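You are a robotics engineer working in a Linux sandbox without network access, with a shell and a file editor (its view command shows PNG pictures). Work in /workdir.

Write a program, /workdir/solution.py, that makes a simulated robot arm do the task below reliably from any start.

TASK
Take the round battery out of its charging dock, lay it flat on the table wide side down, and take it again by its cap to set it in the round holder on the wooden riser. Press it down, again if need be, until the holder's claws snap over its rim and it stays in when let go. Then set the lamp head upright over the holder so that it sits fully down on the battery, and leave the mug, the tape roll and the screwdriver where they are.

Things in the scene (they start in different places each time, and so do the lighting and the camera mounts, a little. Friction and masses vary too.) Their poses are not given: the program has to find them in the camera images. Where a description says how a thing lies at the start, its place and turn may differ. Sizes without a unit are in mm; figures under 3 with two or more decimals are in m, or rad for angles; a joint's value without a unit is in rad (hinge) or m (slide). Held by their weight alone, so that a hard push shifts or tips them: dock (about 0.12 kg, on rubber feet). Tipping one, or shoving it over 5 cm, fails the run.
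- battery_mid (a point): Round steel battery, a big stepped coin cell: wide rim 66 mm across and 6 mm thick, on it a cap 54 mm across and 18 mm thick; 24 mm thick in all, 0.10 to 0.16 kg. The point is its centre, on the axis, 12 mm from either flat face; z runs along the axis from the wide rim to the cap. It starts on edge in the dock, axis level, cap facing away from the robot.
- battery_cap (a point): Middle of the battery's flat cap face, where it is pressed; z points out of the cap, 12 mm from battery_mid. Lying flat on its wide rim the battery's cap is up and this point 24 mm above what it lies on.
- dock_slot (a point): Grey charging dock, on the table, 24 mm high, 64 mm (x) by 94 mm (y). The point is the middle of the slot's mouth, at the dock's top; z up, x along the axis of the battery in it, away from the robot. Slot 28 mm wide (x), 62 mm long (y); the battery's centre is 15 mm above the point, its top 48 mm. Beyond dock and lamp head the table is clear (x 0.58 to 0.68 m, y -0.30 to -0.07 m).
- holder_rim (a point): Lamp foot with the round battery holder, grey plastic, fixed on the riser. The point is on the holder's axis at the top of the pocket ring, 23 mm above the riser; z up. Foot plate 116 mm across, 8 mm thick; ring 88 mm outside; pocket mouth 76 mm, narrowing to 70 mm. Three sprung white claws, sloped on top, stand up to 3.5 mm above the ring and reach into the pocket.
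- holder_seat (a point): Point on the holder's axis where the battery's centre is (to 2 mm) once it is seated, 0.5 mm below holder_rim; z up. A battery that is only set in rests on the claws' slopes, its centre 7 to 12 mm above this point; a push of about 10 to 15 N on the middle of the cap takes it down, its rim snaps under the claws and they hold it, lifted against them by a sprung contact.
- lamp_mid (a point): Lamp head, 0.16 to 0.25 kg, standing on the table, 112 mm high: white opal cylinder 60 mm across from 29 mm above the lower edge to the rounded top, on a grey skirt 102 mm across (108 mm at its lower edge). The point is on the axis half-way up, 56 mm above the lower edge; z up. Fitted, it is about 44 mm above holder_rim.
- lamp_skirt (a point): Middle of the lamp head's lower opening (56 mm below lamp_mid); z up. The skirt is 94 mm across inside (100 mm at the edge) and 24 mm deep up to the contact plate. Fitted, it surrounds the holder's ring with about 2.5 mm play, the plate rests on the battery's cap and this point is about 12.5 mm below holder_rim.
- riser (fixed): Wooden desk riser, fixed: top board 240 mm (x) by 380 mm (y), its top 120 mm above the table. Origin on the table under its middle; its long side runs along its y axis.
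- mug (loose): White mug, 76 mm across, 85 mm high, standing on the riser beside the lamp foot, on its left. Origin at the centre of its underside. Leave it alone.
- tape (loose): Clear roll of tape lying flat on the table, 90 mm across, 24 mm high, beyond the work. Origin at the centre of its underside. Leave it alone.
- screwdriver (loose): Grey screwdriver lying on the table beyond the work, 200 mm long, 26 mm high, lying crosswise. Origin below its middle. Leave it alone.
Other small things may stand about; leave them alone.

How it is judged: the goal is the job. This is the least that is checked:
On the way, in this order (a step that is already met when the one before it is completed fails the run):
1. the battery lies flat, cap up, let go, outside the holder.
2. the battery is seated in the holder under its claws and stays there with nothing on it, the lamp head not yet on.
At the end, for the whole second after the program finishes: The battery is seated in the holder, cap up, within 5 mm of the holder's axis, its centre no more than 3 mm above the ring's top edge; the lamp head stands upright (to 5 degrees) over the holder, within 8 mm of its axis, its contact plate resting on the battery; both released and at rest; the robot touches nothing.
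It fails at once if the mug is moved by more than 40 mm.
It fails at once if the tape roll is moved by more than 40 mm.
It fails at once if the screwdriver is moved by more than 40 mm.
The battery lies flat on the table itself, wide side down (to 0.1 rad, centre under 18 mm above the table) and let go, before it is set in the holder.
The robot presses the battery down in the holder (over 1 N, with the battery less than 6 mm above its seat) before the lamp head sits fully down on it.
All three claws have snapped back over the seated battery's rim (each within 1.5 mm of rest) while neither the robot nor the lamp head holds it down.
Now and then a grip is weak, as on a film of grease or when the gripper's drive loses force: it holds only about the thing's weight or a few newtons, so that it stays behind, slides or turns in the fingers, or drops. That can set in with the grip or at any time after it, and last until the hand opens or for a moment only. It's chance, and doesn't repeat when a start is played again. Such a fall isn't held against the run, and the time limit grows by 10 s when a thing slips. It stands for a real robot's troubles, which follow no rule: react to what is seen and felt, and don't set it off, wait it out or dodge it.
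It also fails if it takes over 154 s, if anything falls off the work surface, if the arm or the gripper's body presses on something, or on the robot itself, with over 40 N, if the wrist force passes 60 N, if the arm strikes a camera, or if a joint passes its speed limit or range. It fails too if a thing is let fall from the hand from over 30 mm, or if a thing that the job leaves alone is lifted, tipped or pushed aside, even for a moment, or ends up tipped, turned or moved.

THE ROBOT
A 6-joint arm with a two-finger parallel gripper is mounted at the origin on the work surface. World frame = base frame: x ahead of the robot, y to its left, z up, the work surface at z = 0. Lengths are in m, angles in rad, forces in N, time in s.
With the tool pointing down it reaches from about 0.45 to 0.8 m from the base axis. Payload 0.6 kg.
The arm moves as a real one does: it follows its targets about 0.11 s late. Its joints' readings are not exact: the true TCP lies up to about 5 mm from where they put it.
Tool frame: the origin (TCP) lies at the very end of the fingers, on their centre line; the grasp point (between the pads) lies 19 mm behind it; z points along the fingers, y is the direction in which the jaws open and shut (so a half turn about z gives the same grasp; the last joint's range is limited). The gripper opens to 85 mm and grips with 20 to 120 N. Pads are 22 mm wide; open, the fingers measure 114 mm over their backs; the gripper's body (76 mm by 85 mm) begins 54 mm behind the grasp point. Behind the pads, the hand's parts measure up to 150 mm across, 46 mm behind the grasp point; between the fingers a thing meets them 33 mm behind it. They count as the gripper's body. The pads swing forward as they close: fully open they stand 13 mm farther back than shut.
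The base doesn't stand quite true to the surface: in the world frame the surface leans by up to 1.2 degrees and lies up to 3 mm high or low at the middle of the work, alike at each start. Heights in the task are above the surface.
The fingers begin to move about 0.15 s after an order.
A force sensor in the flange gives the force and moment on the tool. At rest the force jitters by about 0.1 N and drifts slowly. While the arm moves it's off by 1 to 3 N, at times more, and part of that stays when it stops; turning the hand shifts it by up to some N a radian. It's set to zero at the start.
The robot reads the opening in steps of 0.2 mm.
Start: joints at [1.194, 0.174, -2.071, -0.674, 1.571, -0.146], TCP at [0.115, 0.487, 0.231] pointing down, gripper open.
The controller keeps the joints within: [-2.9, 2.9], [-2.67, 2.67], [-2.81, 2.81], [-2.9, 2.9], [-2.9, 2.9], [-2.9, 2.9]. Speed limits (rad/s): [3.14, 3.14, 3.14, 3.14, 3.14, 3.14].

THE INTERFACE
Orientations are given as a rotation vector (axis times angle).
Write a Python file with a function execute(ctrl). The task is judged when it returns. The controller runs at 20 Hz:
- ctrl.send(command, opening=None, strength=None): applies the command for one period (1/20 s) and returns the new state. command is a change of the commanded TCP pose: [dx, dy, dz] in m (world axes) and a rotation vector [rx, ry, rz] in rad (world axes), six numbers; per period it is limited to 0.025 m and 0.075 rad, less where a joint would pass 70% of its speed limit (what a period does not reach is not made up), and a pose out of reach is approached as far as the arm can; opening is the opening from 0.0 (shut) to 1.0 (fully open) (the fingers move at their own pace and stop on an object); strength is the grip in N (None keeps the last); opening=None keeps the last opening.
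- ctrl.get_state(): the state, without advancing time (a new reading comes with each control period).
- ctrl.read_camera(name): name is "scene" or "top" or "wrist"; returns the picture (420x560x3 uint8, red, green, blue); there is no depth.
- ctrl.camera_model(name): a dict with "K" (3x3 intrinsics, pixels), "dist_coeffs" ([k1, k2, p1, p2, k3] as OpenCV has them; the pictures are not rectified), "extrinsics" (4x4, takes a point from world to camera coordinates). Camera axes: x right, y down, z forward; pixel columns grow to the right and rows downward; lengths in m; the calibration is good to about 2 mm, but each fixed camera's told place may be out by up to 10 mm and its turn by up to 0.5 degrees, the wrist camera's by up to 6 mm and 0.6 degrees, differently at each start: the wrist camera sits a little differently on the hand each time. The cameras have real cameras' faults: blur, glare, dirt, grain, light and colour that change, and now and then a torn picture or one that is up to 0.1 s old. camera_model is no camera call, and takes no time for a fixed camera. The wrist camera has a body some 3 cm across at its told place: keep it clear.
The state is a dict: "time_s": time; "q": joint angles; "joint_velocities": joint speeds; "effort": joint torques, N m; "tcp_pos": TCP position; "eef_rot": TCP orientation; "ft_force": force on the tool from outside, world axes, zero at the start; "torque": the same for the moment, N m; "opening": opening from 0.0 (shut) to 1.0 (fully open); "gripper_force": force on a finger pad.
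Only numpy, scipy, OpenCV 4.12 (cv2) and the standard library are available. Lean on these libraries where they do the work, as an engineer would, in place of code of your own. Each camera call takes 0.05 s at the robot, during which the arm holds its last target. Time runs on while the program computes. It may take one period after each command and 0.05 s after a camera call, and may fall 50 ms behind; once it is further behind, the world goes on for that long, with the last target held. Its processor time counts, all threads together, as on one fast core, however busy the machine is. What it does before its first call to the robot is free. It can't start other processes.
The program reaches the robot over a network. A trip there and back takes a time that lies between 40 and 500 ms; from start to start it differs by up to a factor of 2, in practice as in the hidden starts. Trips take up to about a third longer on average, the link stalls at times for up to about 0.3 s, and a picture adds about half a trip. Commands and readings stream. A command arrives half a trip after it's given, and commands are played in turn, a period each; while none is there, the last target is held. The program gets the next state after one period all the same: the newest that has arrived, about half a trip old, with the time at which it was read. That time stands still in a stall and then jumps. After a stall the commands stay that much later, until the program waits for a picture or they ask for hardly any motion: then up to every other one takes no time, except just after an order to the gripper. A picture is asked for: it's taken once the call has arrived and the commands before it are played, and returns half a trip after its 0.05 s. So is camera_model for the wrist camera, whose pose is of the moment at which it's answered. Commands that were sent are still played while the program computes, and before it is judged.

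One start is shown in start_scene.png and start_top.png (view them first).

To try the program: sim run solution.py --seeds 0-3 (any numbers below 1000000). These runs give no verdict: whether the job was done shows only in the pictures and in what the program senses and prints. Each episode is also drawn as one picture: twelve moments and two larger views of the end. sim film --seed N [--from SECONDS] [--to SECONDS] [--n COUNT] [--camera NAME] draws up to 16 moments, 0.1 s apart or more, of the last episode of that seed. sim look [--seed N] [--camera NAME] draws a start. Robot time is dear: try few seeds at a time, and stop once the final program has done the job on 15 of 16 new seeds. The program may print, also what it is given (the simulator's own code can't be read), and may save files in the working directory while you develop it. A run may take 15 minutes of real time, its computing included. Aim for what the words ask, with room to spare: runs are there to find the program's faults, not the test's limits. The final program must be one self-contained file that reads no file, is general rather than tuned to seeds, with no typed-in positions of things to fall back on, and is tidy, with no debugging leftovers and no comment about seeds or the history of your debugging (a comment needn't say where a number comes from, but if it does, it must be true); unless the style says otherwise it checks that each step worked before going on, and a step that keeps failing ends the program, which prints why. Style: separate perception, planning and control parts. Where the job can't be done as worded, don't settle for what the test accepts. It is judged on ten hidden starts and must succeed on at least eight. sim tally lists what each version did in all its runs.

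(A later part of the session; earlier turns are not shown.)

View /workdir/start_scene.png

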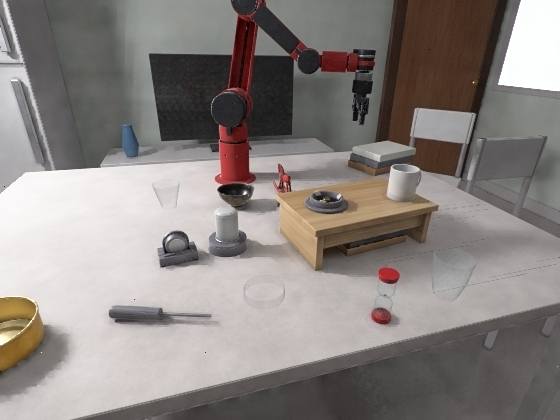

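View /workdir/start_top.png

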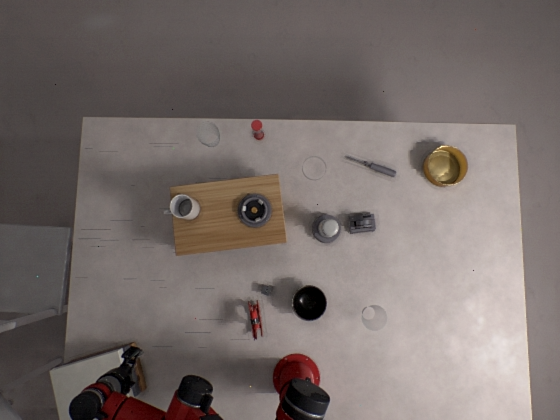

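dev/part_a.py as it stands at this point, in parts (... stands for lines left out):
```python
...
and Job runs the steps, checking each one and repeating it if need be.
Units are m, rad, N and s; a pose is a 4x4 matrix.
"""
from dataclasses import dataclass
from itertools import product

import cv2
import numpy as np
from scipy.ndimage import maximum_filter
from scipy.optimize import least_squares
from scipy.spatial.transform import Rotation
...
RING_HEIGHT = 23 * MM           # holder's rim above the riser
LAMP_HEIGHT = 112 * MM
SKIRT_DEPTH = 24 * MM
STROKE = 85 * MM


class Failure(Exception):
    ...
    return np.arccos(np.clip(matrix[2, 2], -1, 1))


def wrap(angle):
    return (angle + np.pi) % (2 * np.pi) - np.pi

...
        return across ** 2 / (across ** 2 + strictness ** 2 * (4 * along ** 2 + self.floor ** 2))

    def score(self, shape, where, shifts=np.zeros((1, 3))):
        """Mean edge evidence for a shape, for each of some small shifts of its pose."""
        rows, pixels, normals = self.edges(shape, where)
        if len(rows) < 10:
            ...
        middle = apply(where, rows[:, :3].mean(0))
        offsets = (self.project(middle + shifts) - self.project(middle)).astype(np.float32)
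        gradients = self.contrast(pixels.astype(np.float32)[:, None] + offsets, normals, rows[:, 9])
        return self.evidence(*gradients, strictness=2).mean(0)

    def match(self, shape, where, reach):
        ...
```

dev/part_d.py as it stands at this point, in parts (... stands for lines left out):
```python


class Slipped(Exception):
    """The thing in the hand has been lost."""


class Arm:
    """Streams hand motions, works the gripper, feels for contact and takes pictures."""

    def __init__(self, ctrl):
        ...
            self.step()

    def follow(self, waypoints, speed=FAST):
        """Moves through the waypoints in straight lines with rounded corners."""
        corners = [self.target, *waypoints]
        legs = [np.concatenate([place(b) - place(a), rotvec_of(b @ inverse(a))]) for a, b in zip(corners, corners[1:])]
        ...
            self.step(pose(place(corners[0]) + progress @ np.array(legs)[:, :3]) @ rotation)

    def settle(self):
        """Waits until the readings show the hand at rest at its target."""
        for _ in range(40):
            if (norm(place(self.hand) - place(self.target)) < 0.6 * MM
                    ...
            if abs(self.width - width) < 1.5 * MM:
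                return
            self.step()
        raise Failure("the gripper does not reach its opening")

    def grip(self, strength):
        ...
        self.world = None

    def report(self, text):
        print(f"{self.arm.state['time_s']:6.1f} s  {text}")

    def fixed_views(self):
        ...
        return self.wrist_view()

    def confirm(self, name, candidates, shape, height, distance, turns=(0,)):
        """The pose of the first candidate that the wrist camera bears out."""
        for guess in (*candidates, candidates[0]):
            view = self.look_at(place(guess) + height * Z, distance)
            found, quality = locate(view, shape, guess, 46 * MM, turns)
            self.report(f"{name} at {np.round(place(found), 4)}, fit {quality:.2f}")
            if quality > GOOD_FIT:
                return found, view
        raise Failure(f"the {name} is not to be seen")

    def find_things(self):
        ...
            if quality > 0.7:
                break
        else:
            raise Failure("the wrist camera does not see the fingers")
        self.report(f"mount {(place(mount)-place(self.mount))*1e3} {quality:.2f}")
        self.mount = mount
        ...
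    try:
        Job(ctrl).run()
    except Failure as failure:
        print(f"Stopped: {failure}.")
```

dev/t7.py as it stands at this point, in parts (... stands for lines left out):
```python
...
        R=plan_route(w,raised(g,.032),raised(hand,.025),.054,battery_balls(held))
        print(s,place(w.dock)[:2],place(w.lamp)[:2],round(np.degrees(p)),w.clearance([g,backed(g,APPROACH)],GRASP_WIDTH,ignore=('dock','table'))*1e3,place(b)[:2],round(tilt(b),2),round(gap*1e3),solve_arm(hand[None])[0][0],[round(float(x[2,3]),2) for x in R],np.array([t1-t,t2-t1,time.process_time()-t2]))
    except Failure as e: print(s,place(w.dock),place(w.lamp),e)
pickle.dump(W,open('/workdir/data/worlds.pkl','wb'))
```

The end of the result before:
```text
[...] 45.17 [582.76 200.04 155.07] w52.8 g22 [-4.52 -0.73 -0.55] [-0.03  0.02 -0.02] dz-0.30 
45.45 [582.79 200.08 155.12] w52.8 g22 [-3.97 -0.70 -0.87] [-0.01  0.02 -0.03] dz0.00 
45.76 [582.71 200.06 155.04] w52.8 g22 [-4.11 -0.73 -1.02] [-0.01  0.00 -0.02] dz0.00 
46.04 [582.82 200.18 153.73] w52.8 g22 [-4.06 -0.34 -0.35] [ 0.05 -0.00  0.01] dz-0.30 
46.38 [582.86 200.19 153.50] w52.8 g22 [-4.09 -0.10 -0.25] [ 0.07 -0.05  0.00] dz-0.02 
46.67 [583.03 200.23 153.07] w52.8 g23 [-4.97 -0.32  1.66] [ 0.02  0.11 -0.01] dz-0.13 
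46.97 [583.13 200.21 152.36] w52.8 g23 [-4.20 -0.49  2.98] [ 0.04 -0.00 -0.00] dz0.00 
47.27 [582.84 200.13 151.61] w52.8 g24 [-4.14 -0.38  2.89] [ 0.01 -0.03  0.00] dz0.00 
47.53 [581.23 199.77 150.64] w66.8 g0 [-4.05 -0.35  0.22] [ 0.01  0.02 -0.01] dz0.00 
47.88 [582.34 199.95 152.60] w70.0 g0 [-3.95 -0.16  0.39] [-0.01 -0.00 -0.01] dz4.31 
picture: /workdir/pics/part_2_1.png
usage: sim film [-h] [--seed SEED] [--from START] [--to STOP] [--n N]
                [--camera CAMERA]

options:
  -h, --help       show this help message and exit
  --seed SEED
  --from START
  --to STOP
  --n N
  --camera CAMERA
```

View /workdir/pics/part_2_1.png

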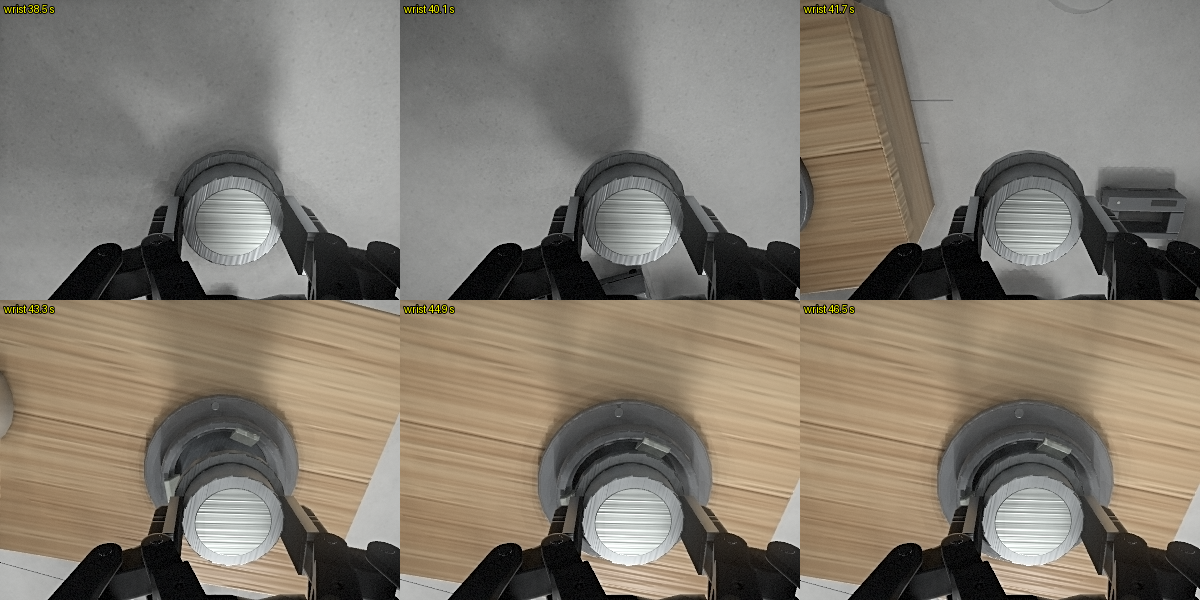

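```bash
cd /workdir; cat > dev/t8.py <<'E'
import sys; sys.path.insert(0,'/workdir')
from solution import *
import pickle
L,V,F=pickle.load(open('data/r218859604.pkl','rb'))
H=[f for f in F if f[2]=='holder_shape'][0]; hw=H[3][0]; ims=[]
for t,a,n,(w,q) in F:
    if n=='holder_shape' or (n=='battery_shape' and t>45):
        v=View(*a); w2,q2=refine([v],foot_shape,hw,[.002]*3+[0]*3); print(t,(place(w2)-place(hw))*1e3,q2)
        an,r=np.meshgrid(np.radians(np.arange(0,360,.25)),np.arange(52,20,-.125)*MM)
        P=np.stack([r*np.cos(an),r*np.sin(an),0*r+.0265],-1)
        im=cv2.remap(v.image,v.project(apply(hw,P)).astype('float32'),None,cv2.INTER_CUBIC).astype(float)
        im=np.clip(im/np.percentile(im,99.5)*255,0,255).astype('uint8'); im[16::40,::6]=(255,0,0); ims.append(im)
    if n=='battery_shape':
        v=View(*a); print(t,[(r,round(float(v.score(lambda e:circle(r*MM,.012,0,.002),w)[0]),2)) for r in np.arange(18.5,22,.5).tolist()])
cv2.imwrite('m.png',np.vstack(ims)[...,::-1])
E
python3 dev/t8.py
```

View /workdir/m.png

```text
9.825 [ 0.00618765  0.04164644 -0.11263571] 0.7846428751945496
25.2667 [(18.5, 0.08), (19.0, 0.44), (19.5, 0.65), (20.0, 0.48), (20.5, 0.24), (21.0, 0.23), (21.5, 0.15)]
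34.7 [(18.5, 0.25), (19.0, 0.32), (19.5, 0.22), (20.0, 0.23), (20.5, 0.18), (21.0, 0.25), (21.5, 0.24)]
42.6583 [(18.5, 0.12), (19.0, 0.1), (19.5, 0.14), (20.0, 0.22), (20.5, 0.27), (21.0, 0.31), (21.5, 0.27)]
49.225 [0.44961767 0.61484553 0.36958219] 0.7404223084449768
49.225 [(18.5, 0.2), (19.0, 0.24), (19.5, 0.29), (20.0, 0.3), (20.5, 0.3), (21.0, 0.23), (21.5, 0.1)]
70.7667 [ 0.30173042  0.42263685 -0.14777593] 0.7784945964813232
70.7667 [(18.5, 0.16), (19.0, 0.26), (19.5, 0.26), (20.0, 0.22), (20.5, 0.25), (21.0, 0.24), (21.5, 0.12)]
```

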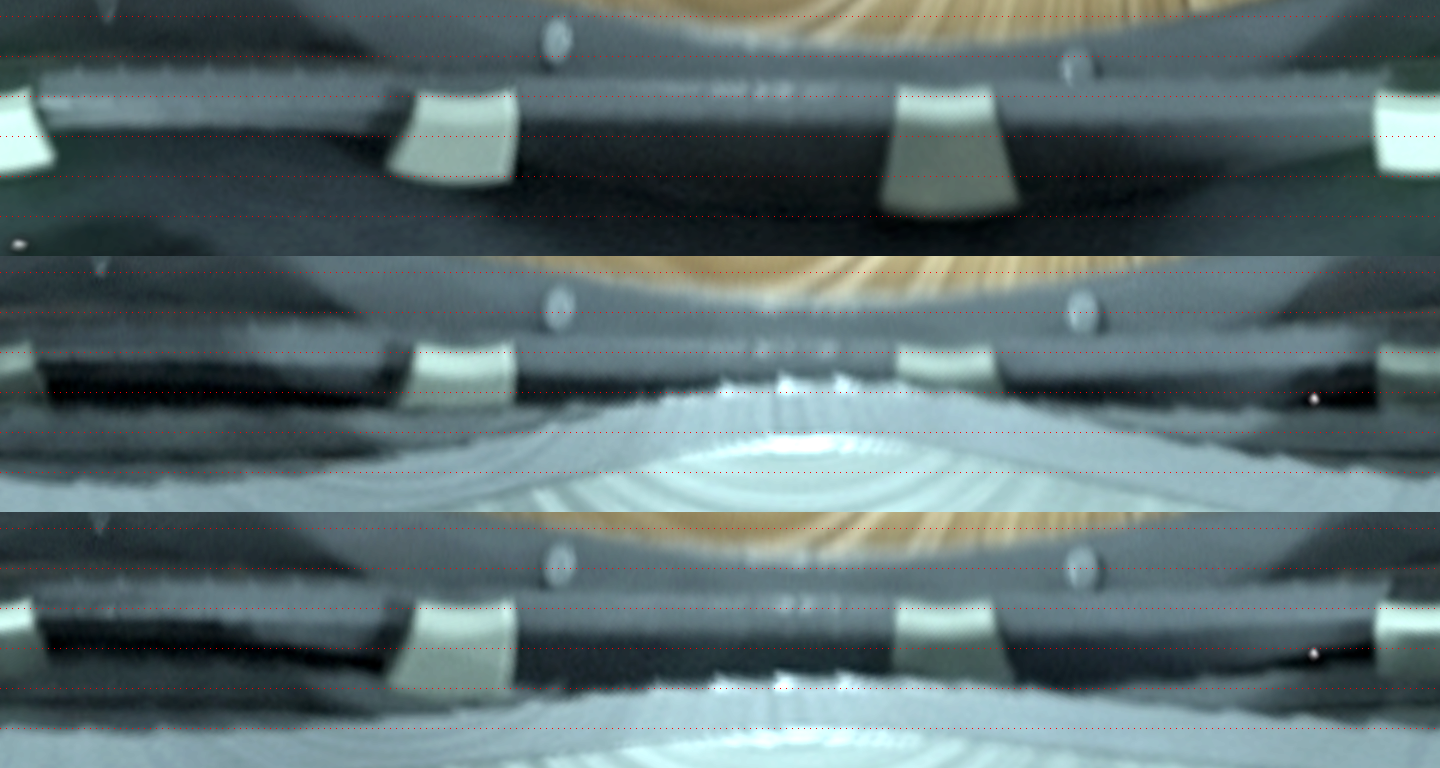

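```bash
cd /workdir; python3 - <<'E'
s=open('dev/part_a.py').read()
s=s.replace('''        """Mean edge evidence for a shape, for each of some small shifts of its pose."""''','''        """Mean edge evidence for a shape, for each of some small shifts of its pose; few samples count less."""''')
s=s.replace("strictness=2).mean(0)","strictness=2).sum(0) / (len(rows) + 10)")
s=s.replace('''STROKE = 85 * MM
''','''OPAL_RADIUS = 30 * MM
STROKE = 85 * MM
''')
s=s.replace('''def wrap(angle)''','''def levelled(matrix):
    return pose(place(matrix))


def wrap(angle)''')
open('dev/part_a.py','w').write(s)

s=open('dev/part_b.py').read()
s=s.replace("circle(26.7 * MM, 11.5 * MM, 0, 3 * MM))","circle(26.7 * MM, 11.5 * MM, 0, 3 * MM),\n                        circle(19.6 * MM, BATTERY_HALF))")
s=s.replace("(chamfers, label, collar, pad outline)","(chamfers, markings, collar, pad outline)")
i=s.index('def dock_shape');j=s.index('def far_dock_shape')
s=s[:i]+'''def docked_battery_shape(eye):
    """Origin as for the dock."""
    rows = moved(BATTERY_IN_DOCK, battery_shape(apply(inverse(BATTERY_IN_DOCK), eye)))
    return past_box(rows, eye, (-24 * MM, -46 * MM, 0), (32 * MM, 46 * MM, DOCK_HEIGHT))


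def dock_shape(eye):
    """The dock with the battery in it; origin on the table under the slot's middle."""
    to_battery = inverse(BATTERY_IN_DOCK)
    dock = moved(BATTERY_IN_DOCK, past_battery(moved(to_battery, DOCK_EDGES), apply(to_battery, eye)))
    return sampled(dock, docked_battery_shape(eye))


'''+s[j:]
i=s.index('def locate_in_hand')
s=s[:i]+'''def locate_round(view, shape, guess, half_width):
    """Finds a round thing near a guess, and how it leans."""
    upright, _ = locate(view, shape, guess, half_width)
    fits = [refine([view], shape, upright, [5 * MM] * 3 + [0.03, 0.03, 0.03], (2, 2))]
    if fits[0][1] < SURE_FIT:
        middle = levelled(guess)
        leaning = [raised(middle, height * MM) @ pose(rotvec=lean) @ inverse(middle) @ guess
                   for lean in grid(0.3, 0.15) for height in (-4, 5)]
        rough = search(view, shape, leaning, grid(half_width, 2 * MM))
        other, quality = refine([view], shape, rough, [5 * MM] * 3 + [0.1, 0.1, 0.1])
        if quality > fits[0][1] + 0.05:
            return other, quality
    return fits[0]


def locate_in_hand(view, shape, expected, swing, slide):
    """Finds a held thing in a tool-frame view. It may have swung about the jaws' axis and slid between them."""
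    spread = [4 * MM, MM, 4 * MM, 0.01, 0.03, 0.01]
    stayed = refine([view], shape, search(view, shape, [expected], grid(3 * MM, 0.75 * MM, (X, Z))), spread, (3, 2, 2))
    pivot = pose(-12 * MM * Z)
    swings = [pivot @ turn(Y, angle) @ inverse(pivot) @ expected for angle in np.arange(-swing, swing + 0.01, 0.1)]
    shifted = refine([view], shape, search(view, shape, swings, grid(slide, 1.5 * MM, (X, Z))), spread)
    return shifted if shifted[1] > stayed[1] + 0.08 else stayed


def hunt(view, shape, rests, supports, middle):
    """Looks over a wide view for a dropped thing. Returns the best pose and its quality.

    rests are the ways it can lie on a surface; supports gives the surfaces' heights near a point.
    """
    shifts, hits = grid(24 * MM, 2.4 * MM), []
    for spot in grid(0.15, 0.05) + middle:
        for height, rest in product(supports(spot), rests):
            guess = pose((*spot[:2], height)) @ rest
            scores = view.score(lambda eye: shape(eye)[::2], guess, shifts)
            hits.append((scores.max(), pose(shifts[scores.argmax()]) @ guess))
    best = sorted(hits, key=lambda hit: -hit[0])[:6]
    fits = [refine([view], shape, guess, [5 * MM, 5 * MM, 2 * MM, 0.1, 0.1, 0.1], (4, 2, 2)) for _, guess in best]
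    return max(fits, key=lambda fit: fit[1], default=(None, 0))


def unwrapped(view, holder, angles, radii):
    """The picture's brightness over angles and radii about the holder's axis, at the height of the claws' tops."""
    angle, radius = np.meshgrid(angles, radii, indexing="ij")
    points = np.stack([radius * np.cos(angle), radius * np.sin(angle), np.full_like(angle, RING_HEIGHT + 3.5 * MM)], -1)
    pixels = view.project(apply(holder, points)).astype(np.float32)
    return cv2.remap(view.image.mean(2, dtype=np.float32), pixels, None, cv2.INTER_LINEAR)


def find_claws(view, holder):
    """The angles of the three white claws in the empty holder."""
    angles = np.radians(np.arange(360))
    brightness = unwrapped(view, holder, angles, np.arange(34, 40) * MM).mean(1)
    first = uniform_filter1d(np.log(brightness + 1).reshape(3, 120).sum(0), 24, mode="wrap").argmax()
    return angles[first::120]


def claw_reach(view, holder, claws):
    """How far from the holder's axis each claw's back stands."""
    holder, _ = refine([view], foot_shape, holder, [2 * MM] * 3 + [0] * 3, (2, 2))
    radii = np.arange(38, 47, 0.125) * MM
    profiles = [unwrapped(view, holder, claw + np.linspace(-0.12, 0.12, 15), radii).mean(0) for claw in claws]
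    return radii[gaussian_filter1d(profiles, 3, order=1).argmin(1)]
'''
s=s.replace('''BATTERY_IN_DOCK = pose(DOCKED_HEIGHT * Z, Y * np.pi / 2)
''','''BATTERY_IN_DOCK = pose(DOCKED_HEIGHT * Z, Y * np.pi / 2)
# The battery rests on either face, or rolls on the edges of rim and cap.
BATTERY_FLAT = [pose(BATTERY_HALF * Z), pose(BATTERY_HALF * Z, np.pi * X)]
BATTERY_ROLLING = [pose(29 * MM * Z, angle * Z) @ turn(Y, 1.9) for angle in np.arange(12) * np.pi / 6]
GOOD_FIT, SURE_FIT = 0.5, 0.7
''')
open('dev/part_b.py','w').write(s)
s=open('dev/part_a.py').read()
s=s.replace("import maximum_filter","import gaussian_filter1d, maximum_filter, uniform_filter1d")
open('dev/part_a.py','w').write(s)

s=open('dev/part_c.py').read()
s=s.replace('''        return self.dock[2, 3]

''','''        return self.dock[2, 3]

    @property
    def seat(self):
        """The battery's pose when seated."""
        return raised(self.holder, RING_HEIGHT - 0.5 * MM)

    def supports(self, point):
        """Heights of the surfaces on which a thing near a point may have come to rest."""
        from_riser = (np.abs(apply(inverse(self.riser), point)[:2]) - (0.12, 0.19)).max()
        surfaces = ((self.table, from_riser > -0.01), (self.holder[2, 3], from_riser < 0.03),
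                    (self.holder[2, 3] + RING_HEIGHT, norm((point - place(self.holder))[:2]) < 0.06),
                    (self.table + DOCK_HEIGHT, norm((point - place(self.dock))[:2]) < 0.06))
        return [height for height, near in surfaces if near]

''')
s=s.replace('''JOINT_HIGH)).all(1), gaps, -1)
''','''JOINT_HIGH)).all(1), gaps, -1)

    def room(self, hands, width, near=()):
        """Clearance for poses that are meant to come close to the things named, whose gaps count threefold."""
        return np.minimum(self.clearance(hands, width, ignore=near), 3 * self.clearance(hands, width))
''')
s=s.replace('''post_distance(points, self.lamp, 30 * MM, LAMP_HEIGHT)''','''post_distance(points, self.lamp, OPAL_RADIUS, LAMP_HEIGHT)''')
s=s.replace('''post_distance(points, self.holder, 50 * MM, 40 * MM)''','''post_distance(points, self.holder, 44 * MM, 27 * MM)''')
s=s.replace('''0.13, 0.2, -0.2, 5 * MM)''','''0.125, 0.195, -0.2, 0)''')
i=s.index('def plan_route');j=s.index('def best_of')
s=s[:i]+'''def plan_route(world, start, goal, width=STROKE, load=None, margin=25 * MM):
    """Waypoints to a goal by the lowest way that keeps the margin, less only where its ends are closer to things."""
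    ends = np.array([start, goal])
    end_gaps = np.maximum(world.clearance(ends, width, load), -20 * MM)
    routes = []
    for height in np.arange(ends[:, 2, 3].min(), 0.42, 0.02):
        over_start, over_goal = (raised(hand, max(height - hand[2, 3], 0)) for hand in ends)
        straight = between(over_start, over_goal, [0.5])[0]
        for middle in (straight, hand_pose(place(straight), heading(place(straight)))):
            route = [start, over_start, middle, over_goal, goal]
            hands = np.vstack([between(a, b, np.linspace(0, 1, 14)) for a, b in zip(route, route[1:])])
            if np.abs(np.diff(solve_arm(hands)[0], axis=0)).max() > 1:
                continue
            from_ends = norm(hands[:, None, :2, 3] - ends[:, :2, 3], axis=2)
            needed = np.minimum((end_gaps + 0.2 * from_ends).min(1), margin) - 3 * MM
            shortfall = (needed - world.clearance(hands, width, load)).max()
            if shortfall <= 0:
                return route[1:]
            routes.append((shortfall + 0.01 * height, route[1:]))
    shortfall, route = min(routes, key=lambda entry: entry[0], default=(np.inf, None))
    if shortfall > margin - 5 * MM:
        raise Failure("there is no clear way for the hand")
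    return route


'''+s[j:]
i=s.index('def plan_from_above');j=s.index('def plan_look')
s=s[:i]+'''def plan_axial_grasp(world, thing, height, width, ignore=()):
    """Fingers along a round thing's axis with their tips at a height on it, turned outwards as far as room allows."""
    axis = thing[:3, 2] if tilt(thing) > 0.1 else Z
    frame = pose(place(thing), np.cross(Z, axis) / np.sinc(np.arccos(axis[2]) / np.pi))
    offsets = np.arange(-2.6, 2.61, 0.13)
    hands = [frame @ hand_pose((height - pad_setback(width)) * Z, heading(place(thing)) + offset) for offset in offsets]
    gaps = world.clearance(hands, min(width + OPEN_BY, STROKE), ignore=("table", "holder", "far things", *ignore))
    return best_of(hands, gaps, np.abs(offsets), "take hold from above")


def plan_set_down(held, goal):
    """The hand's pose, turned outwards, that stands a round thing held along its axis at a goal."""
    axis = inverse(turn(X, np.pi))[:3, :3] @ held[:3, 2]
    righted = pose(rotvec=np.cross(axis, Z)) @ turn(X, np.pi)
    return levelled(goal) @ turn(Z, heading(place(goal))) @ righted @ pose(-place(held))


'''+s[j:]
i=s.index('def plan_lay_down')
s=s[:i]+'''def plan_lay_down(world, held, start):
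    """Where on the clear table, and from which side, to lay the held battery on its wide face.

    Where the hand needs the room the battery leans, and tips flat from its edge when let go.
    Returns the hand's pose, the battery's, the clearance and the cost.
    """
    (x0, x1), (y0, y1) = CLEAR_AREA
    spots = np.array(list(product(np.linspace(x0 + 0.02, x1 - 0.03, 3), np.linspace(y0 + 0.02, y1 - 0.02, 5),
                                  [world.table])))
    # The open hand must fit round the battery when it comes back from above.
    spot_gaps = np.minimum(world.distance(spots + 0.06 * Z, ("table", "far things")) - 55 * MM,
                           world.distance(spots + 0.01 * Z, ("table", "far things")) - 40 * MM)
    to_wrist = -held[2, :3]
    leans = max(np.arccos(np.clip(to_wrist[2], -1, 1)) - 1.25, 0) + np.array([0, 0.15, 0.3, 0.45])
    leans = leans[leans <= MOST_LEAN]
    if len(leans) == 0:
        raise Failure("the battery has turned over in the hand")
    batteries, costs = [], []
    for lean, yaw in product(leans, np.arange(-np.pi, np.pi, np.pi / 8)):
        height = BATTERY_HALF * np.cos(lean) + RIM_RADIUS * np.sin(lean)
        lying = np.tile(pose(height * Z, yaw * Z) @ turn(Y, -lean) @ turn(Z, -heading(to_wrist)), (len(spots), 1, 1))
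        lying[:, :3, 3] += spots
        batteries.append(lying)
        angle = norm(rotvec_of(lying[0] @ inverse(start @ held)))
        costs.append(0.5 * angle + 3 * norm(spots - place(start), axis=1) + 8 * lean)
    batteries, costs = np.vstack(batteries), np.concatenate(costs)
    hands = batteries @ inverse(held)
    gaps = np.min([world.room(hands, STROKE, near=("table",)), world.clearance(hands @ pose(-APPROACH * Z)),
                   np.resize(spot_gaps, len(hands))], axis=0)
    index = best_of(np.arange(len(hands)), gaps, costs, "lay the battery down")
    return hands[index], batteries[index], gaps[index], costs[index]


def plan_turning_grasp(world, battery, options, ignore=()):
    """Of some options (grasp, cost), the one that best lets the battery be taken and then laid down."""
    usable, gaps, costs = [], [], []
    for index, (grasp, cost) in enumerate(options):
        way = [grasp, backed(grasp, APPROACH), raised(grasp, 30 * MM)]
        gap = min(world.clearance(way, STROKE, ignore=("table", *ignore)).min(),
                  3 * world.clearance(way, STROKE, ignore=ignore).min())
        if gap > 0:
            try:
                _, _, lay_gap, lay_cost = plan_lay_down(world, inverse(grasp) @ battery, grasp)
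            except Failure:
                continue
            usable.append(index)
            gaps.append(min(gap, lay_gap))
            costs.append(cost + lay_cost)
    if not usable:
        raise Failure("the hand has no room to take the battery and lay it down")
    return best_of(usable, np.array(gaps), costs, "take the battery and lay it down")


def plan_dock_pitch(world):
    """How to share the battery's quarter turn between the hand's slant at the dock and at the table."""
    pitches = np.radians([10, 17, 24, 31, 38, 45])
    options = [(dock_grasp(world.dock, pitch), 2 * abs(pitch - np.radians(42))) for pitch in pitches]
    return pitches[plan_turning_grasp(world, world.dock @ BATTERY_IN_DOCK, options, ignore=("dock",))]


def plan_righting_grasp(world, battery):
    """A grasp, and its width, for a battery that lies on its side or on its cap: slanting, across cap or rim."""
    by_rim = tilt(battery) > 2.3
    width = 2 * (RIM_RADIUS if by_rim else CAP_RADIUS)
    options = []
    for slant, flip in product((2.05, 2.2) if by_rim else (0.4, 0.8, 1.15), (0, np.pi)):
        if by_rim:
            tips = hand_pose((RIM_THICKNESS / 2 - BATTERY_HALF) * Z, 0, slant) @ pose(8 * MM * Z)
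        else:
            tips = hand_pose(np.sin(slant) * np.array([-8 * MM, 0, 11 * MM]) - 2.5 * MM * Z, 0, slant)
        grasps = np.array([battery @ turn(Z, angle) @ tips @ pose(pad_setback(width) * Z, flip * Z)
                           for angle in np.arange(36) * np.pi / 18])
        gaps = np.minimum(world.room(grasps, STROKE, near=("table", "riser", "dock", "holder")),
                          world.clearance(grasps @ pose(-APPROACH * Z)))
        costs = 10 * np.abs(grasps[:, 2, 1]) + 0.3 * np.abs(solve_arm(grasps)[0][:, 5])
        index = np.argmax(np.minimum(gaps, 25 * MM) - 5 * MM * costs)
        options.append((grasps[index], costs[index]))
    return options[plan_turning_grasp(world, battery, options)][0], width
'''
s=s.replace('''GRASP_WIDTH = 76 * MM                        # opening on the way to the battery's cap
''','''OPEN_BY = 25 * MM                            # how much wider than a thing the jaws come in
''')
s=s.replace('''LAMP_GRIP_DEPTH = 38 * MM
''','''LAMP_GRIP_DEPTH = 40 * MM
MOST_LEAN = 1.11                             # up to here the battery surely tips on to its wide face
''')
open('dev/part_c.py','w').write(s)
E
cat > dev/part_d.py <<'E'


# ================================================================= control

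PERIOD = 0.05
FAST, CARRY, SLOW = 0.35, 0.25, 0.06         # TCP speeds
GRIP_FORCE = 60
TOUCH_FORCE, PRESS_FORCE = 2.5, 17


class Slipped(Exception):
    """The thing in the hand has been lost."""


class Arm:
    """Streams hand motions, works the gripper, feels for contact and takes pictures."""

    def __init__(self, ctrl):
        self.ctrl = ctrl
        self.state = ctrl.get_state()
        self.target = self.hand
        self.holding = False

    @property
    def hand(self):
        return pose(self.state["tcp_pos"], self.state["eef_rot"])

    @property
    def width(self):
        return self.state["opening"] * STROKE

    @property
    def grips_firmly(self):
        return self.state["gripper_force"] > 0.7 * GRIP_FORCE

    def step(self, target=None, **gripper):
        target = self.target if target is None else target
        change = np.concatenate([place(target) - place(self.target), rotvec_of(target @ inverse(self.target))])
        self.state, self.target = self.ctrl.send(change, **gripper), target
        if self.holding and self.width < 22 * MM:
            self.holding = False
            raise Slipped

    def wait(self, seconds):
        for _ in range(round(seconds / PERIOD)):
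            self.step()

    def follow(self, waypoints, speed=FAST):
        """Moves through the waypoints in straight lines with rounded corners."""
        corners = [self.target, *waypoints]
        legs = np.array([np.concatenate([place(b) - place(a), rotvec_of(b @ inverse(a))])
                         for a, b in zip(corners, corners[1:])])
        lengths = np.maximum(norm(legs[:, :3], axis=1) / speed, norm(legs[:, 3:], axis=1) / min(5 * speed, 1.2)) + 1e-6
        window = np.hanning(12 if speed > SLOW else 7)[1:-1]
        times = PERIOD * np.arange(1 - len(window), lengths.sum() / PERIOD + len(window))
        shares = np.clip((times - (np.cumsum(lengths) - lengths)[:, None]) / lengths[:, None], 0, 1)
        shares = np.array([np.convolve(share, window / window.sum(), "valid") for share in shares])
        for progress in shares.T[1:]:
            rotation = pose(rotvec=rotvec_of(corners[0]))
            for share, leg in zip(progress, legs):
                rotation = pose(rotvec=share * leg[3:]) @ rotation
            self.step(pose(place(corners[0]) + progress @ legs[:, :3]) @ rotation)

    def settle(self):
        """Waits until the readings show the hand at rest at its target."""
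        for _ in range(30):
            if (norm(place(self.hand) - place(self.target)) < 0.7 * MM
                    and np.abs(self.state["joint_velocities"]).max() < 0.01):
                return
            self.step()

    def picture(self, camera):
        image = self.ctrl.read_camera(camera)
        self.state = self.ctrl.get_state()
        return image

    def still_picture(self):
        """A wrist picture with the hand at rest. The readings are then up to date, so the target is reset to them."""
        self.wait(0.4)
        image = self.picture("wrist")
        self.target = self.hand
        return image

    def order_width(self, width):
        self.holding = False
        self.step(opening=min(width / STROKE, 1.0), strength=GRIP_FORCE)

    def set_width(self, width):
        self.order_width(width)
        for _ in range(60):
            if abs(self.width - min(width, STROKE)) < 2 * MM:
                return
            self.step()
        raise Failure("the gripper does not reach its opening")

    def grip(self):
        """Closes the jaws until they have come to rest."""
        start, readings = self.width, []
        self.order_width(0)
        while len(readings) < 60:
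            self.step()
            readings.append((self.state["time_s"], self.width))
            recent = [width for time, width in readings if time > readings[-1][0] - 0.3]
            if self.width < start - 2 * MM and len(recent) > 3 and np.ptp(recent) < 0.3 * MM:
                return

    def push_down(self, floor, force):
        """Lowers the hand until it meets a force or the floor height. Returns the last height and upward force read.

        The arm is stiff and its readings are late, so the target runs only a little ahead
        of the height last read, and once in contact creeps on from there.
        """
        lead, creep = 2 * MM, 1.6 * MM * PERIOD
        self.settle()
        forces = []
        for _ in range(4):
            self.step()
            forces.append(self.state["ft_force"])
        zero = np.mean(forces, 0)
        while True:
            height, felt = self.state["tcp_pos"][2], self.state["ft_force"] - zero
            lag = height - self.target[2, 3]
            if felt[2] > force or norm(felt) > force + 8 or height < floor or lag > 8 * MM:
                break
            self.step(raised(self.target, -np.clip(lead + 0.1 * MM * felt[2] - lag, creep, 0.3 * MM)))
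        self.step(raised(self.target, lag))
        return height, felt[2]


# ===================================================================== job

TRIES = 5


class Job:
    """The steps of the task. After each, the wrist camera finds how things now lie, and that decides the next."""

    def __init__(self, ctrl):
        self.arm = Arm(ctrl)
        self.models = {name: ctrl.camera_model(name) for name in ("top", "scene", "wrist")}
        self.mount = inverse(self.arm.hand) @ inverse(self.models["wrist"]["extrinsics"])
        self.world = self.claws = self.claws_at_rest = self.view = None
        self.tries = Counter()

    def run(self):
        self.find_things()
        battery = self.seat_battery()
        self.fit_lamp(raised(levelled(self.world.holder), battery[2, 3] - self.world.holder[2, 3]
                             + BATTERY_HALF - SKIRT_DEPTH))
        self.report("done")

    def report(self, text):
        print(f"{self.arm.state['time_s']:6.1f} s  {text}")

    def attempt(self, what, step, *arguments):
        """Runs a step. Returns where it should have left the thing, or None if the thing fell."""
        self.tries[what] += 1
        if self.tries[what] > TRIES:
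            raise Failure(f"could not {what} in {TRIES} tries")
        self.report(what)
        try:
            return step(*arguments)
        except Slipped:
            self.report("it slipped out of the hand")
            self.arm.follow([raised(self.arm.target, 50 * MM)], CARRY)
            return None

    # -------------------------------------------------------------- looking

    def wrist_view(self, tool_frame=False):
        image, model = self.arm.still_picture(), self.models["wrist"]
        blind = finger_mask(self.mount, np.array(model["K"]), image.shape[:2], self.arm.width)
        self.view = View(image, model, self.mount if tool_frame else self.arm.hand @ self.mount, blind)
        return self.view

    def look_at(self, point, distance, yaw=None):
        self.arm.order_width(STROKE)
        self.go(plan_look(self.world, point, distance, heading(point) if yaw is None else yaw))
        return self.wrist_view()

    def confirm(self, name, candidates, shape, height, distance, turns=(0,)):
        """The pose of the first candidate that the wrist camera bears out."""
        for guess, yaw in product(candidates, (0, 0.8)):
            view = self.look_at(place(guess) + height * Z, distance, heading(place(guess)) + yaw)
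            found, quality = locate(view, shape, guess, 46 * MM, turns)
            self.report(f"{name} at {np.round(place(found), 4)}, fit {quality:.2f}")
            if quality > GOOD_FIT:
                return found
        raise Failure(f"the {name} is not to be seen")

    def calibrate_camera(self):
        for _ in range(TRIES):
            self.arm.follow([raised(self.arm.target, 30 * MM)])
            mount, quality = calibrate_mount(View(self.arm.still_picture(), self.models["wrist"], self.mount))
            if quality > SURE_FIT:
                self.mount = mount
                return
        raise Failure("the wrist camera does not see the fingers")

    def find_things(self):
        views = [View(self.arm.picture(name), self.models[name], inverse(self.models[name]["extrinsics"]))
                 for name in ("top", "scene")]
        riser, holders, lamps, docks = survey(views)
        self.world = world = World(riser, holders[0], lamps[0], docks[0])
        self.calibrate_camera()
        world.holder = self.confirm("holder", holders, holder_shape, RING_HEIGHT, 0.07)
        world.riser = world.holder @ inverse(holders[0]) @ riser
        self.claws = find_claws(self.view, world.holder)
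        self.claws_at_rest = claw_reach(self.view, world.holder, self.claws)
        world.lamp = self.confirm("lamp head", lamps, lamp_shape, LAMP_HEIGHT, 0.06)
        world.dock = self.confirm("dock", docks, dock_shape, DOCK_HEIGHT, 0.12, np.arange(-0.48, 0.5, 0.12))

    def inspect(self, name, shape, expected, top, distance, yaw=None):
        """A close look at a round thing where it is expected; None if it is not there."""
        view = self.look_at(place(expected) + top * Z, distance, yaw)
        found, quality = locate_round(view, shape, expected, 14 * MM)
        self.report(f"{name} at {np.round(place(found), 4)}, tilt {tilt(found):.2f}, fit {quality:.2f}")
        return found if quality > GOOD_FIT else None

    def search_for(self, name, shape, rests, top, distance):
        """Finds a lost thing: under the hand first, then all over the work."""
        world = self.world
        spots = [place(self.arm.hand), (place(world.dock) + place(world.holder)) / 2, place(world.dock),
                 np.append(np.mean(CLEAR_AREA, axis=1), 0), place(world.holder)]
        for spot in spots:
            spot[2] = max(world.supports(spot)[:2])
            view = self.look_at(spot, 0.2 + top / 2)
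            for ways in rests:
                guess, quality = hunt(view, shape, ways, world.supports, spot)
                found = self.inspect(name, shape, guess, top, distance) if quality > GOOD_FIT else None
                if found is not None:
                    return found
        raise Failure(f"the {name} is lost")

    def find_battery(self, expected):
        found = None if expected is None else self.inspect("battery", battery_shape, expected, 0, 0.07)
        if found is None:
            found = self.search_for("battery", battery_shape, (BATTERY_FLAT, BATTERY_ROLLING), 0, 0.07)
        return found

    def battery_is_docked(self):
        world = self.world
        view = self.look_at(place(world.dock) + DOCK_HEIGHT * Z, 0.12)
        dock, quality = locate(view, dock_shape, world.dock, 14 * MM, (-0.12, 0, 0.12))
        if min(quality, refine([view], docked_battery_shape, dock, [2 * MM] * 3 + [0.03] * 3, (2,))[1]) < GOOD_FIT:
            return False
        world.dock = dock
        return True

    def find_lamp(self, expected):
        found = None
        if expected is not None:
            yaw = heading(self.lamp_grasp(expected)[:, 0])
            found = self.inspect("lamp head", lamp_shape, expected, LAMP_HEIGHT, 0.05, yaw)
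        if found is None:
            found = self.search_for("lamp head", lamp_shape, ([pose()],), LAMP_HEIGHT, 0.05)
        self.world.lamp = found
        return found

    def in_hand(self, shape, expected, swing, slide):
        """Where the held thing is in the tool frame, and whether it has moved there."""
        found, quality = locate_in_hand(self.wrist_view(tool_frame=True), shape, expected, swing, slide)
        shift, angle = norm(place(found) - place(expected)), norm(np.cross(found[:3, 2], expected[:3, 2]))
        self.arm.step()
        self.report(f"in hand: {shift / MM:.1f} mm and {angle:.2f} rad off, fit {quality:.2f}, "
                    f"grip {self.arm.state['gripper_force']:.0f} N")
        has_moved = quality > GOOD_FIT and (shift > 4 * MM or angle > 0.12)
        return (found if has_moved else expected), has_moved

    # ------------------------------------------------------------- handling

    def go(self, goal, load=None):
        width = STROKE if load is None else self.arm.width
        self.arm.follow(plan_route(self.world, self.arm.target, goal, width, load), FAST if load is None else CARRY)

    def take(self, shape, thing, grasp, width):
        """Grips a thing and tries the grip on a short lift. Returns its pose in the hand, or None having let go."""
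        arm, held = self.arm, inverse(grasp) @ thing
        arm.order_width(width + OPEN_BY)
        arm.follow([backed(grasp, 30 * MM)], CARRY)
        arm.follow([grasp], SLOW)
        for _ in range(3):
            arm.grip()
            fits = -6 * MM < arm.width - width < 2 * MM      # the fingers flex by a few mm
            if not fits or arm.grips_firmly:
                break
            self.report("the grip is weak, gripping again")
            arm.set_width(width + 10 * MM)
        if fits and arm.grips_firmly:
            arm.holding = True
            arm.follow([raised(grasp, 8 * MM)], SLOW)
            _, has_moved = self.in_hand(shape, held, 0.4, 12 * MM)
            if arm.grips_firmly and not has_moved:
                return held
            arm.push_down(grasp[2, 3] + MM, TOUCH_FORCE)
        self.report(f"no good grip at {arm.width / MM:.1f} mm")
        self.let_go(width)
        return None

    def let_go(self, width):
        self.arm.set_width(width + OPEN_BY)
        self.arm.follow([backed(self.arm.target, 15 * MM), raised(backed(self.arm.target, APPROACH), 15 * MM)], CARRY)

    def set_down(self, hand, above, below, force=TOUCH_FORCE):
        """Lowers the held thing by feel, from above to at most below the hand's expected height."""
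        self.arm.follow([raised(hand, above)], SLOW)
        height, felt = self.arm.push_down(hand[2, 3] - below, force)
        self.report(f"set down {(height - hand[2, 3]) / MM:+.1f} mm from the expected height, {felt:.1f} N")

    def lay_down(self, held, width):
        """Turns the held battery cap up and lays it on the clear table."""
        arm = self.arm
        arm.follow([raised(arm.target, 26 * MM)], SLOW)
        for _ in range(3):
            hand, battery, _, _ = plan_lay_down(self.world, held, arm.target)
            self.go(raised(hand, 28 * MM), battery_balls(held))
            held, has_moved = self.in_hand(battery_shape, held, 1.6, 12 * MM)
            if not has_moved:
                break
        hand[2, 3] += resting_height(tilt(hand @ held)) + self.world.table - (hand @ held)[2, 3]
        self.set_down(hand, 6 * MM, 10 * MM)
        self.let_go(width)
        return pose((*place(battery)[:2], self.world.table + BATTERY_HALF))

    # ---------------------------------------------------------------- steps

    def undock(self):
        world, overhead = self.world, self.view
        pitch = plan_dock_pitch(world)
        self.go(backed(dock_grasp(world.dock, pitch), APPROACH))
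        world.dock, _ = refine([overhead, self.wrist_view()], dock_shape, world.dock, [5 * MM] * 3 + [0, 0, 0.05])
        held = self.take(battery_shape, world.dock @ BATTERY_IN_DOCK, dock_grasp(world.dock, pitch), 2 * CAP_RADIUS)
        return None if held is None else self.lay_down(held, 2 * CAP_RADIUS)

    def turn_cap_up(self, battery):
        grasp, width = plan_righting_grasp(self.world, battery)
        self.go(raised(backed(grasp, APPROACH), 15 * MM))
        held = self.take(battery_shape, battery, grasp, width)
        return battery if held is None else self.lay_down(held, width)

    def take_by_cap(self, battery):
        grasp = plan_axial_grasp(self.world, battery, BATTERY_HALF - CAP_GRIP_DEPTH, 2 * CAP_RADIUS)
        self.go(backed(grasp, APPROACH))
        return self.take(battery_shape, battery if tilt(battery) > 0.1 else levelled(battery), grasp, 2 * CAP_RADIUS)

    def move_to_table(self, battery):
        held = self.take_by_cap(battery)
        return battery if held is None else self.lay_down(held, 2 * CAP_RADIUS)

    def set_in_holder(self, battery):
        held = self.take_by_cap(battery)
        if held is None:
            return battery
        on_claws = raised(self.world.seat, 11 * MM)
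        self.arm.follow([raised(self.arm.target, 20 * MM)], CARRY)
        self.go(raised(plan_set_down(held, on_claws), 35 * MM), battery_balls(held))
        held, _ = self.in_hand(battery_shape, held, 1.2, 12 * MM)
        if tilt(self.arm.hand @ held) > 0.3:
            return self.lay_down(held, 2 * CAP_RADIUS)
        hand = plan_set_down(held, on_claws)
        self.arm.follow([raised(hand, 25 * MM)], SLOW)
        self.set_down(hand, 6 * MM, 4 * MM)
        self.let_go(2 * CAP_RADIUS)
        return on_claws

    def press(self, battery):
        """Pushes on the middle of the cap with the shut fingers, harder than the claws resist."""
        arm, seat = self.arm, self.world.seat
        cap = hand_pose(place(battery) + BATTERY_HALF * battery[:3, 2], heading(place(seat)))
        arm.order_width(0)
        arm.follow([raised(cap, 25 * MM)], CARRY)
        arm.set_width(0)
        arm.follow([raised(cap, 3 * MM + 12 * MM * tilt(battery))], SLOW)
        force = PRESS_FORCE + 2 * (self.tries["press the battery down"] - 1)
        height, felt = arm.push_down(seat[2, 3] + BATTERY_HALF - 8 * MM, force)
        self.report(f"pressed with {felt:.1f} N to {(height - seat[2, 3] - BATTERY_HALF) / MM:+.1f} mm")
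        arm.follow([raised(arm.target, 25 * MM)], SLOW)
        return pose((*place(seat)[:2], height - BATTERY_HALF + 2 * MM))

    def is_seated(self, battery):
        """Whether the battery lies low and level with all claws back, going by the latest view."""
        claws_out = claw_reach(self.view, self.world.holder, self.claws) - self.claws_at_rest
        above_seat = battery[2, 3] - self.world.seat[2, 3]
        self.report(f"battery {above_seat / MM:+.1f} mm above its seat, claws {np.round(claws_out / MM, 1)} mm out")
        return above_seat < 5.5 * MM and tilt(battery) < 0.08 and claws_out.max() < 1.3 * MM

    def seat_battery(self):
        world, has_lain_flat, was_pressed = self.world, False, False
        expected = self.attempt("take the battery from the dock and lay it down", self.undock)
        while expected is None and self.battery_is_docked():
            expected = self.attempt("take the battery from the dock and lay it down", self.undock)
        while True:
            battery = self.find_battery(expected)
            has_lain_flat |= tilt(battery) < 0.1 and battery[2, 3] - world.table < 20 * MM
            off_seat = place(battery) - place(world.seat)
            in_pocket = norm(off_seat[:2]) < 6 * MM and off_seat[2] < 20 * MM and tilt(battery) < 0.3
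            if tilt(battery) > 0.6:
                expected = self.attempt("turn the battery cap up", self.turn_cap_up, battery)
            elif not has_lain_flat:
                expected = self.attempt("move the battery to the table", self.move_to_table, battery)
            elif not in_pocket:
                expected = self.attempt("set the battery in the holder", self.set_in_holder, battery)
            elif was_pressed and self.is_seated(battery):
                return battery
            else:
                expected, was_pressed = self.attempt("press the battery down", self.press, battery), True

    def lamp_grasp(self, lamp):
        return plan_axial_grasp(self.world, lamp, LAMP_HEIGHT - LAMP_GRIP_DEPTH, 2 * OPAL_RADIUS, ignore=("lamp",))

    def set_lamp_on(self, lamp, fitted):
        grasp = self.lamp_grasp(lamp)
        self.go(backed(grasp, LAMP_GRIP_DEPTH + 25 * MM))
        held = self.take(lamp_shape, lamp if tilt(lamp) > 0.1 else levelled(lamp), grasp, 2 * OPAL_RADIUS)
        if held is None:
            return lamp
        self.world.lamp = pose(-Z)      # in the hand it is no obstacle
        self.arm.follow([raised(self.arm.target, 20 * MM)], CARRY)
        self.go(raised(plan_set_down(held, fitted), 55 * MM), lamp_balls(held))
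        held, _ = self.in_hand(lamp_shape, held, 0.4, 30 * MM)
        hand = plan_set_down(held, fitted)
        self.arm.follow([raised(hand, 35 * MM)], SLOW)
        self.set_down(hand, 17 * MM, 6 * MM, 2 * TOUCH_FORCE)
        self.let_go(2 * OPAL_RADIUS)
        self.world.lamp = fitted
        return fitted

    def fit_lamp(self, fitted):
        expected = self.world.lamp
        while True:
            lamp = self.find_lamp(expected)
            off = place(lamp) - place(fitted)
            if norm(off[:2]) < 6 * MM and off[2] < 5 * MM and tilt(lamp) < 0.07:
                return
            expected = self.attempt("set the lamp head on", self.set_lamp_on, lamp, fitted)


def execute(ctrl):
    try:
        Job(ctrl).run()
    except Failure as failure:
        print(f"Stopped: {failure}.")
E
python3 - <<'E'
s=open('/workdir/dev/part_a.py').read()
s=s.replace("from dataclasses","from collections import Counter\nfrom dataclasses")
open('/workdir/dev/part_a.py','w').write(s)
s=open('/workdir/dev/part_c.py').read()
s=s.replace('''        height = BATTERY_HALF * np.cos(lean) + RIM_RADIUS * np.sin(lean)
        lying = np.tile(pose(height * Z, yaw * Z) @ turn(Y, -lean) @ turn(Z, -heading(to_wrist)), (len(spots), 1, 1))
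''','''        lying = pose(resting_height(lean) * Z, yaw * Z) @ turn(Y, -lean) @ turn(Z, -heading(to_wrist))
        lying = np.tile(lying, (len(spots), 1, 1))
''')
s=s.replace('''def plan_lay_down''','''def resting_height(lean):
    """Height of the battery's centre when it leans with the edge of its wide face on the table."""
    return BATTERY_HALF * np.cos(lean) + RIM_RADIUS * np.sin(lean)


def plan_lay_down''')
s=s.replace("axis = inverse(turn(X, np.pi))[:3, :3] @ held[:3, 2]","axis = (turn(X, np.pi) @ held)[:3, 2]")
open('/workdir/dev/part_c.py','w').write(s)
E
sh dev/build.sh; cat > dev/t7.py <<'E'
import sys; sys.path.insert(0,'/workdir')
from solution import *
import pickle,time
np.set_printoptions(precision=2,suppress=True,linewidth=190)
W=pickle.load(open('/workdir/data/worlds.pkl','rb'))
for s,w in enumerate(W):
    w=World(*w); t1=time.process_time()
    try:
        p=plan_dock_pitch(w); g=dock_grasp(w.dock,p); held=inverse(g)@w.dock@BATTERY_IN_DOCK
        hand,b,gap,c=plan_lay_down(w,held,g); t2=time.process_time()
        R=plan_route(w,raised(g,.034),raised(hand,.028),.054,battery_balls(held))
        lg=plan_axial_grasp(w,w.lamp,.072,.06,('lamp',)); lh=inverse(lg)@w.lamp; lgap=w.clearance([lg],ignore=('lamp','table'))
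        print(s,place(w.dock)[:2],place(w.lamp)[:2],round(np.degrees(p)),w.clearance([g,backed(g,APPROACH)],ignore=('dock','table'))*1e3,place(b)[:2],round(tilt(b),2),round(gap*1e3),solve_arm(hand[None])[0][0],[round(float(x[2,3]),2) for x in R],np.array([t2-t1,time.process_time()-t2]),lgap*1e3,end=' ')
        w.lamp=pose(-Z); R=plan_route(w,raised(lg,.028),raised(plan_set_down(lh,raised(w.holder,.012)),.055),.06,lamp_balls(lh)); print([round(float(x[2,3]),2) for x in R])
    except Failure as e: print(s,place(w.dock),place(w.lamp),e)
L,V,F=pickle.load(open('data/r218859604.pkl','rb'))
for t,a,n,(w,q) in F:
    v=View(*a); t0=time.process_time()
    if n=='holder_shape': hw=w; cl=find_claws(v,w); print(np.degrees(cl),claw_reach(v,w,cl)*1e3)
    if n=='battery_shape' and a[2][2,3]<0:
        e=w if t<30 else pose((0,0,-.0047),X*np.pi)
        r=locate_in_hand(v,battery_shape,e,1.6,.012); print(t,(place(r[0])-place(e))*1e3,r[0][:3,2]-e[:3,2],r[1],time.process_time()-t0)
    elif n in('battery_shape','lamp_shape'):
        r=locate_round(v,globals()[n],w,.014); print(t,n,place(r[0])*1e3,r[0][:3,2],r[1],time.process_time()-t0, claw_reach(v,hw,cl)*1e3 if 45<t<72 else '')
E
OMP_NUM_THREADS=1 python3 dev/t7.py
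```

```text
0 [ 0.49 -0.23] [ 0.43 -0.06] 45 [48.76 57.35] [ 0.62 -0.23] 0.0 27 [-0.71  1.15 -1.71 -1.36  2.35 -1.46] [0.08, 0.08, 0.08, 0.04] [0.38 0.02] [57.61] [0.21, 0.23, 0.25, 0.25]
1 [ 0.48 -0.15] [ 0.36 -0.24] 45 [58.33 61.9 ] [ 0.62 -0.14] 0.0 34 [-0.58  1.02 -1.7  -0.96  2.34 -1.83] [0.08, 0.08, 0.08, 0.04] [0.38 0.02] [79.59] [0.15, 0.2, 0.25, 0.25]
2 [ 0.51 -0.29] [ 0.47 -0.02] 45 [43.47 55.72] [ 0.62 -0.23] 0.0 25 [-0.71  1.15 -1.71 -1.36  2.35 -1.46] [0.08, 0.08, 0.08, 0.04] [0.38 0.02] [29.07] [0.21, 0.23, 0.25, 0.25]
3 [ 0.41 -0.09] [ 0.51 -0.25] 45 [51.14 34.24] [ 0.6  -0.09] 0.0 27 [-0.5   0.94 -1.57 -0.49  2.24 -2.23] [0.08, 0.08, 0.08, 0.04] [0.38 0.02] [127.1] [0.17, 0.21, 0.25, 0.25]
4 [ 0.51 -0.11] [ 0.48 -0.33] 45 [38.   54.06] [ 0.6  -0.23] 0.0 28 [-0.24  1.23 -1.7  -1.59  0.81  1.23] [0.08, 0.08, 0.08, 0.04] [0.38 0.02] [132.99] [0.15, 0.2, 0.25, 0.25]
5 [ 0.55 -0.36] [ 0.41 -0.15] 45 [24.98 52.9 ] [ 0.62 -0.23] 0.0 31 [-0.7   1.04 -1.47 -0.65  2.31 -1.99] [0.08, 0.08, 0.08, 0.04] [0.39 0.02] [90.96] [0.19, 0.22, 0.25, 0.25]
6 [ 0.4  -0.25] [ 0.54 -0.03] 45 [83.9  91.13] [ 0.6  -0.23] 0.0 34 [-0.74  1.12 -1.8  -1.4   2.35 -1.5 ] [0.08, 0.08, 0.08, 0.04] [0.38 0.02] [70.63] [0.21, 0.23, 0.25, 0.25]
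7 [ 0.41 -0.22] [ 0.56 -0.41] 45 [109.35 106.91] [ 0.6  -0.23] 0.0 34 [-0.74  1.12 -1.8  -1.4   2.35 -1.5 ] [0.08, 0.08, 0.08, 0.04] [0.39 0.02] [122.98] [0.11, 0.18, 0.25, 0.25]
8 [ 0.45 -0.09] [ 0.58 -0.42] 45 [86.12 79.77] [ 0.6  -0.09] 0.0 42 [-0.54  1.   -1.87 -1.15  2.35 -1.77] [0.08, 0.08, 0.08, 0.04] [0.38 0.02] [109.05] [0.11, 0.18, 0.25, 0.25]
9 [ 0.37 -0.18] [ 0.53 -0.21] 17 [12.99 47.38] [ 0.62 -0.28] 0.02 18 [-0.82  1.26 -0.84  0.36  2.62 -2.53] [0.17, 0.17, 0.17, 0.05] [0.17 0.03] [116.58] [0.19, 0.22, 0.25, 0.25]
10 [ 0.39 -0.17] [ 0.42 -0.39] 45 [108.05 122.75] [ 0.6  -0.23] 0.0 34 [-0.74  1.12 -1.8  -1.4   2.35 -1.5 ] [0.08, 0.08, 0.08, 0.04] [0.39 0.02] [136.18] [0.15, 0.2, 0.25, 0.25]
11 [ 0.49 -0.21] [ 0.41 -0.42] 45 [59.09 62.95] [ 0.62 -0.18] 0.0 28 [-0.64  1.02 -1.6  -0.81  2.33 -1.92] [0.08, 0.08, 0.08, 0.04] [0.39 0.02] [130.61] [0.13, 0.19, 0.25, 0.25]
12 [ 0.41 -0.25] [ 0.55 -0.07] 45 [89.29 89.02] [ 0.6  -0.23] 0.0 34 [-0.74  1.12 -1.8  -1.4   2.35 -1.5 ] [0.08, 0.08, 0.08, 0.04] [0.4  0.02] [25.5] [0.23, 0.24, 0.25, 0.25]
13 [ 0.45 -0.43] [ 0.51 -0.13] 45 [82.52 77.17] [ 0.6  -0.28] 0.0 51 [-0.79  1.11 -1.7  -1.23  2.36 -1.58] [0.08, 0.08, 0.08, 0.04] [0.39 0.02] [59.28] [0.21, 0.23, 0.25, 0.25]
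14 [ 0.39 -0.17] [ 0.58 -0.23] 17 [32.97 54.7 ] [ 0.6  -0.09] 0.32 21 [-0.05  1.12 -0.97  0.23  0.92  2.57] [0.07, 0.07, 0.07, 0.05] [0.28 0.01] [114.56] [0.17, 0.21, 0.25, 0.25]
15 [ 0.43 -0.16] [ 0.57 -0.43] 45 [100.75  90.95] [ 0.6  -0.23] 0.0 34 [-0.74  1.12 -1.8  -1.4   2.35 -1.5 ] [0.08, 0.08, 0.08, 0.04] [0.39 0.02] [118.79] [0.15, 0.2, 0.25, 0.25]
16 [ 0.57 -0.25] [ 0.48 -0.15] 45 [27.42 52.9 ] [ 0.6  -0.09] 0.0 23 [-0.45  1.02 -1.21 -0.02  2.06 -2.58] [0.08, 0.08, 0.08, 0.04] [0.39 0.02] [76.76] [0.19, 0.22, 0.25, 0.25]
17 [ 0.43 -0.13] [ 0.42 -0.39] 45 [105.48  95.81] [ 0.6  -0.23] 0.0 34 [-0.74  1.12 -1.8  -1.4   2.35 -1.5 ] [0.08, 0.08, 0.08, 0.04] [0.38 0.02] [136.23] [0.15, 0.2, 0.25, 0.25]
18 [ 0.55 -0.05] [ 0.42 -0.41] 38 [38.96 73.76] [ 0.6  -0.18] 0.0 43 [-0.69  1.   -1.65 -0.71  2.42 -2.04] [0.08, 0.08, 0.08, 0.04] [0.38 0.02] [137.44] [0.13, 0.19, 0.25, 0.25]
19 [ 0.47 -0.03] [ 0.47 -0.41] 31 [31.96 30.94] [ 0.6  -0.09] 0.0 32 [-0.59  1.03 -1.82 -0.96  2.57 -1.94] [0.08, 0.08, 0.08, 0.04] [0.37 0.01] [137.44] [0.13, 0.19, 0.25, 0.25]
[117. 237. 357.] [40.   40.75 40.25]
13.1083 lamp_shape [ 369.6  -256.24    1.97] [-0. -0.  1.] 0.7433057427406311 0.024427160000000114 
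25.2667 [-0.01 -0.09  0.02] [ 0. -0.  0.] 0.8985193967819214 0.057139760000000095
34.7 battery_shape [ 602.2  -234.25   15.67] [ 0.02 -0.03  1.  ] 0.7276799082756042 0.024888479999999547 
42.6583 [ 0.49  0.09 -1.2 ] [-0.02  0.02  0.  ] 0.7844927310943604 0.061185190000001555
49.225 battery_shape [583.48 200.19 159.4 ] [ 0.01 -0.01  1.  ] 0.8228166103363037 0.02426832999999995 [40.   40.88 40.12]
70.7667 battery_shape [582.75 199.75 147.13] [-0.01 -0.02  1.  ] 0.7409796118736267 0.02601581999999958 [40.   40.88 40.12]
74.0 lamp_shape [ 369.74 -256.25    1.83] [-0.   -0.01  1.  ] 0.7714611887931824 0.023872400000000127
```

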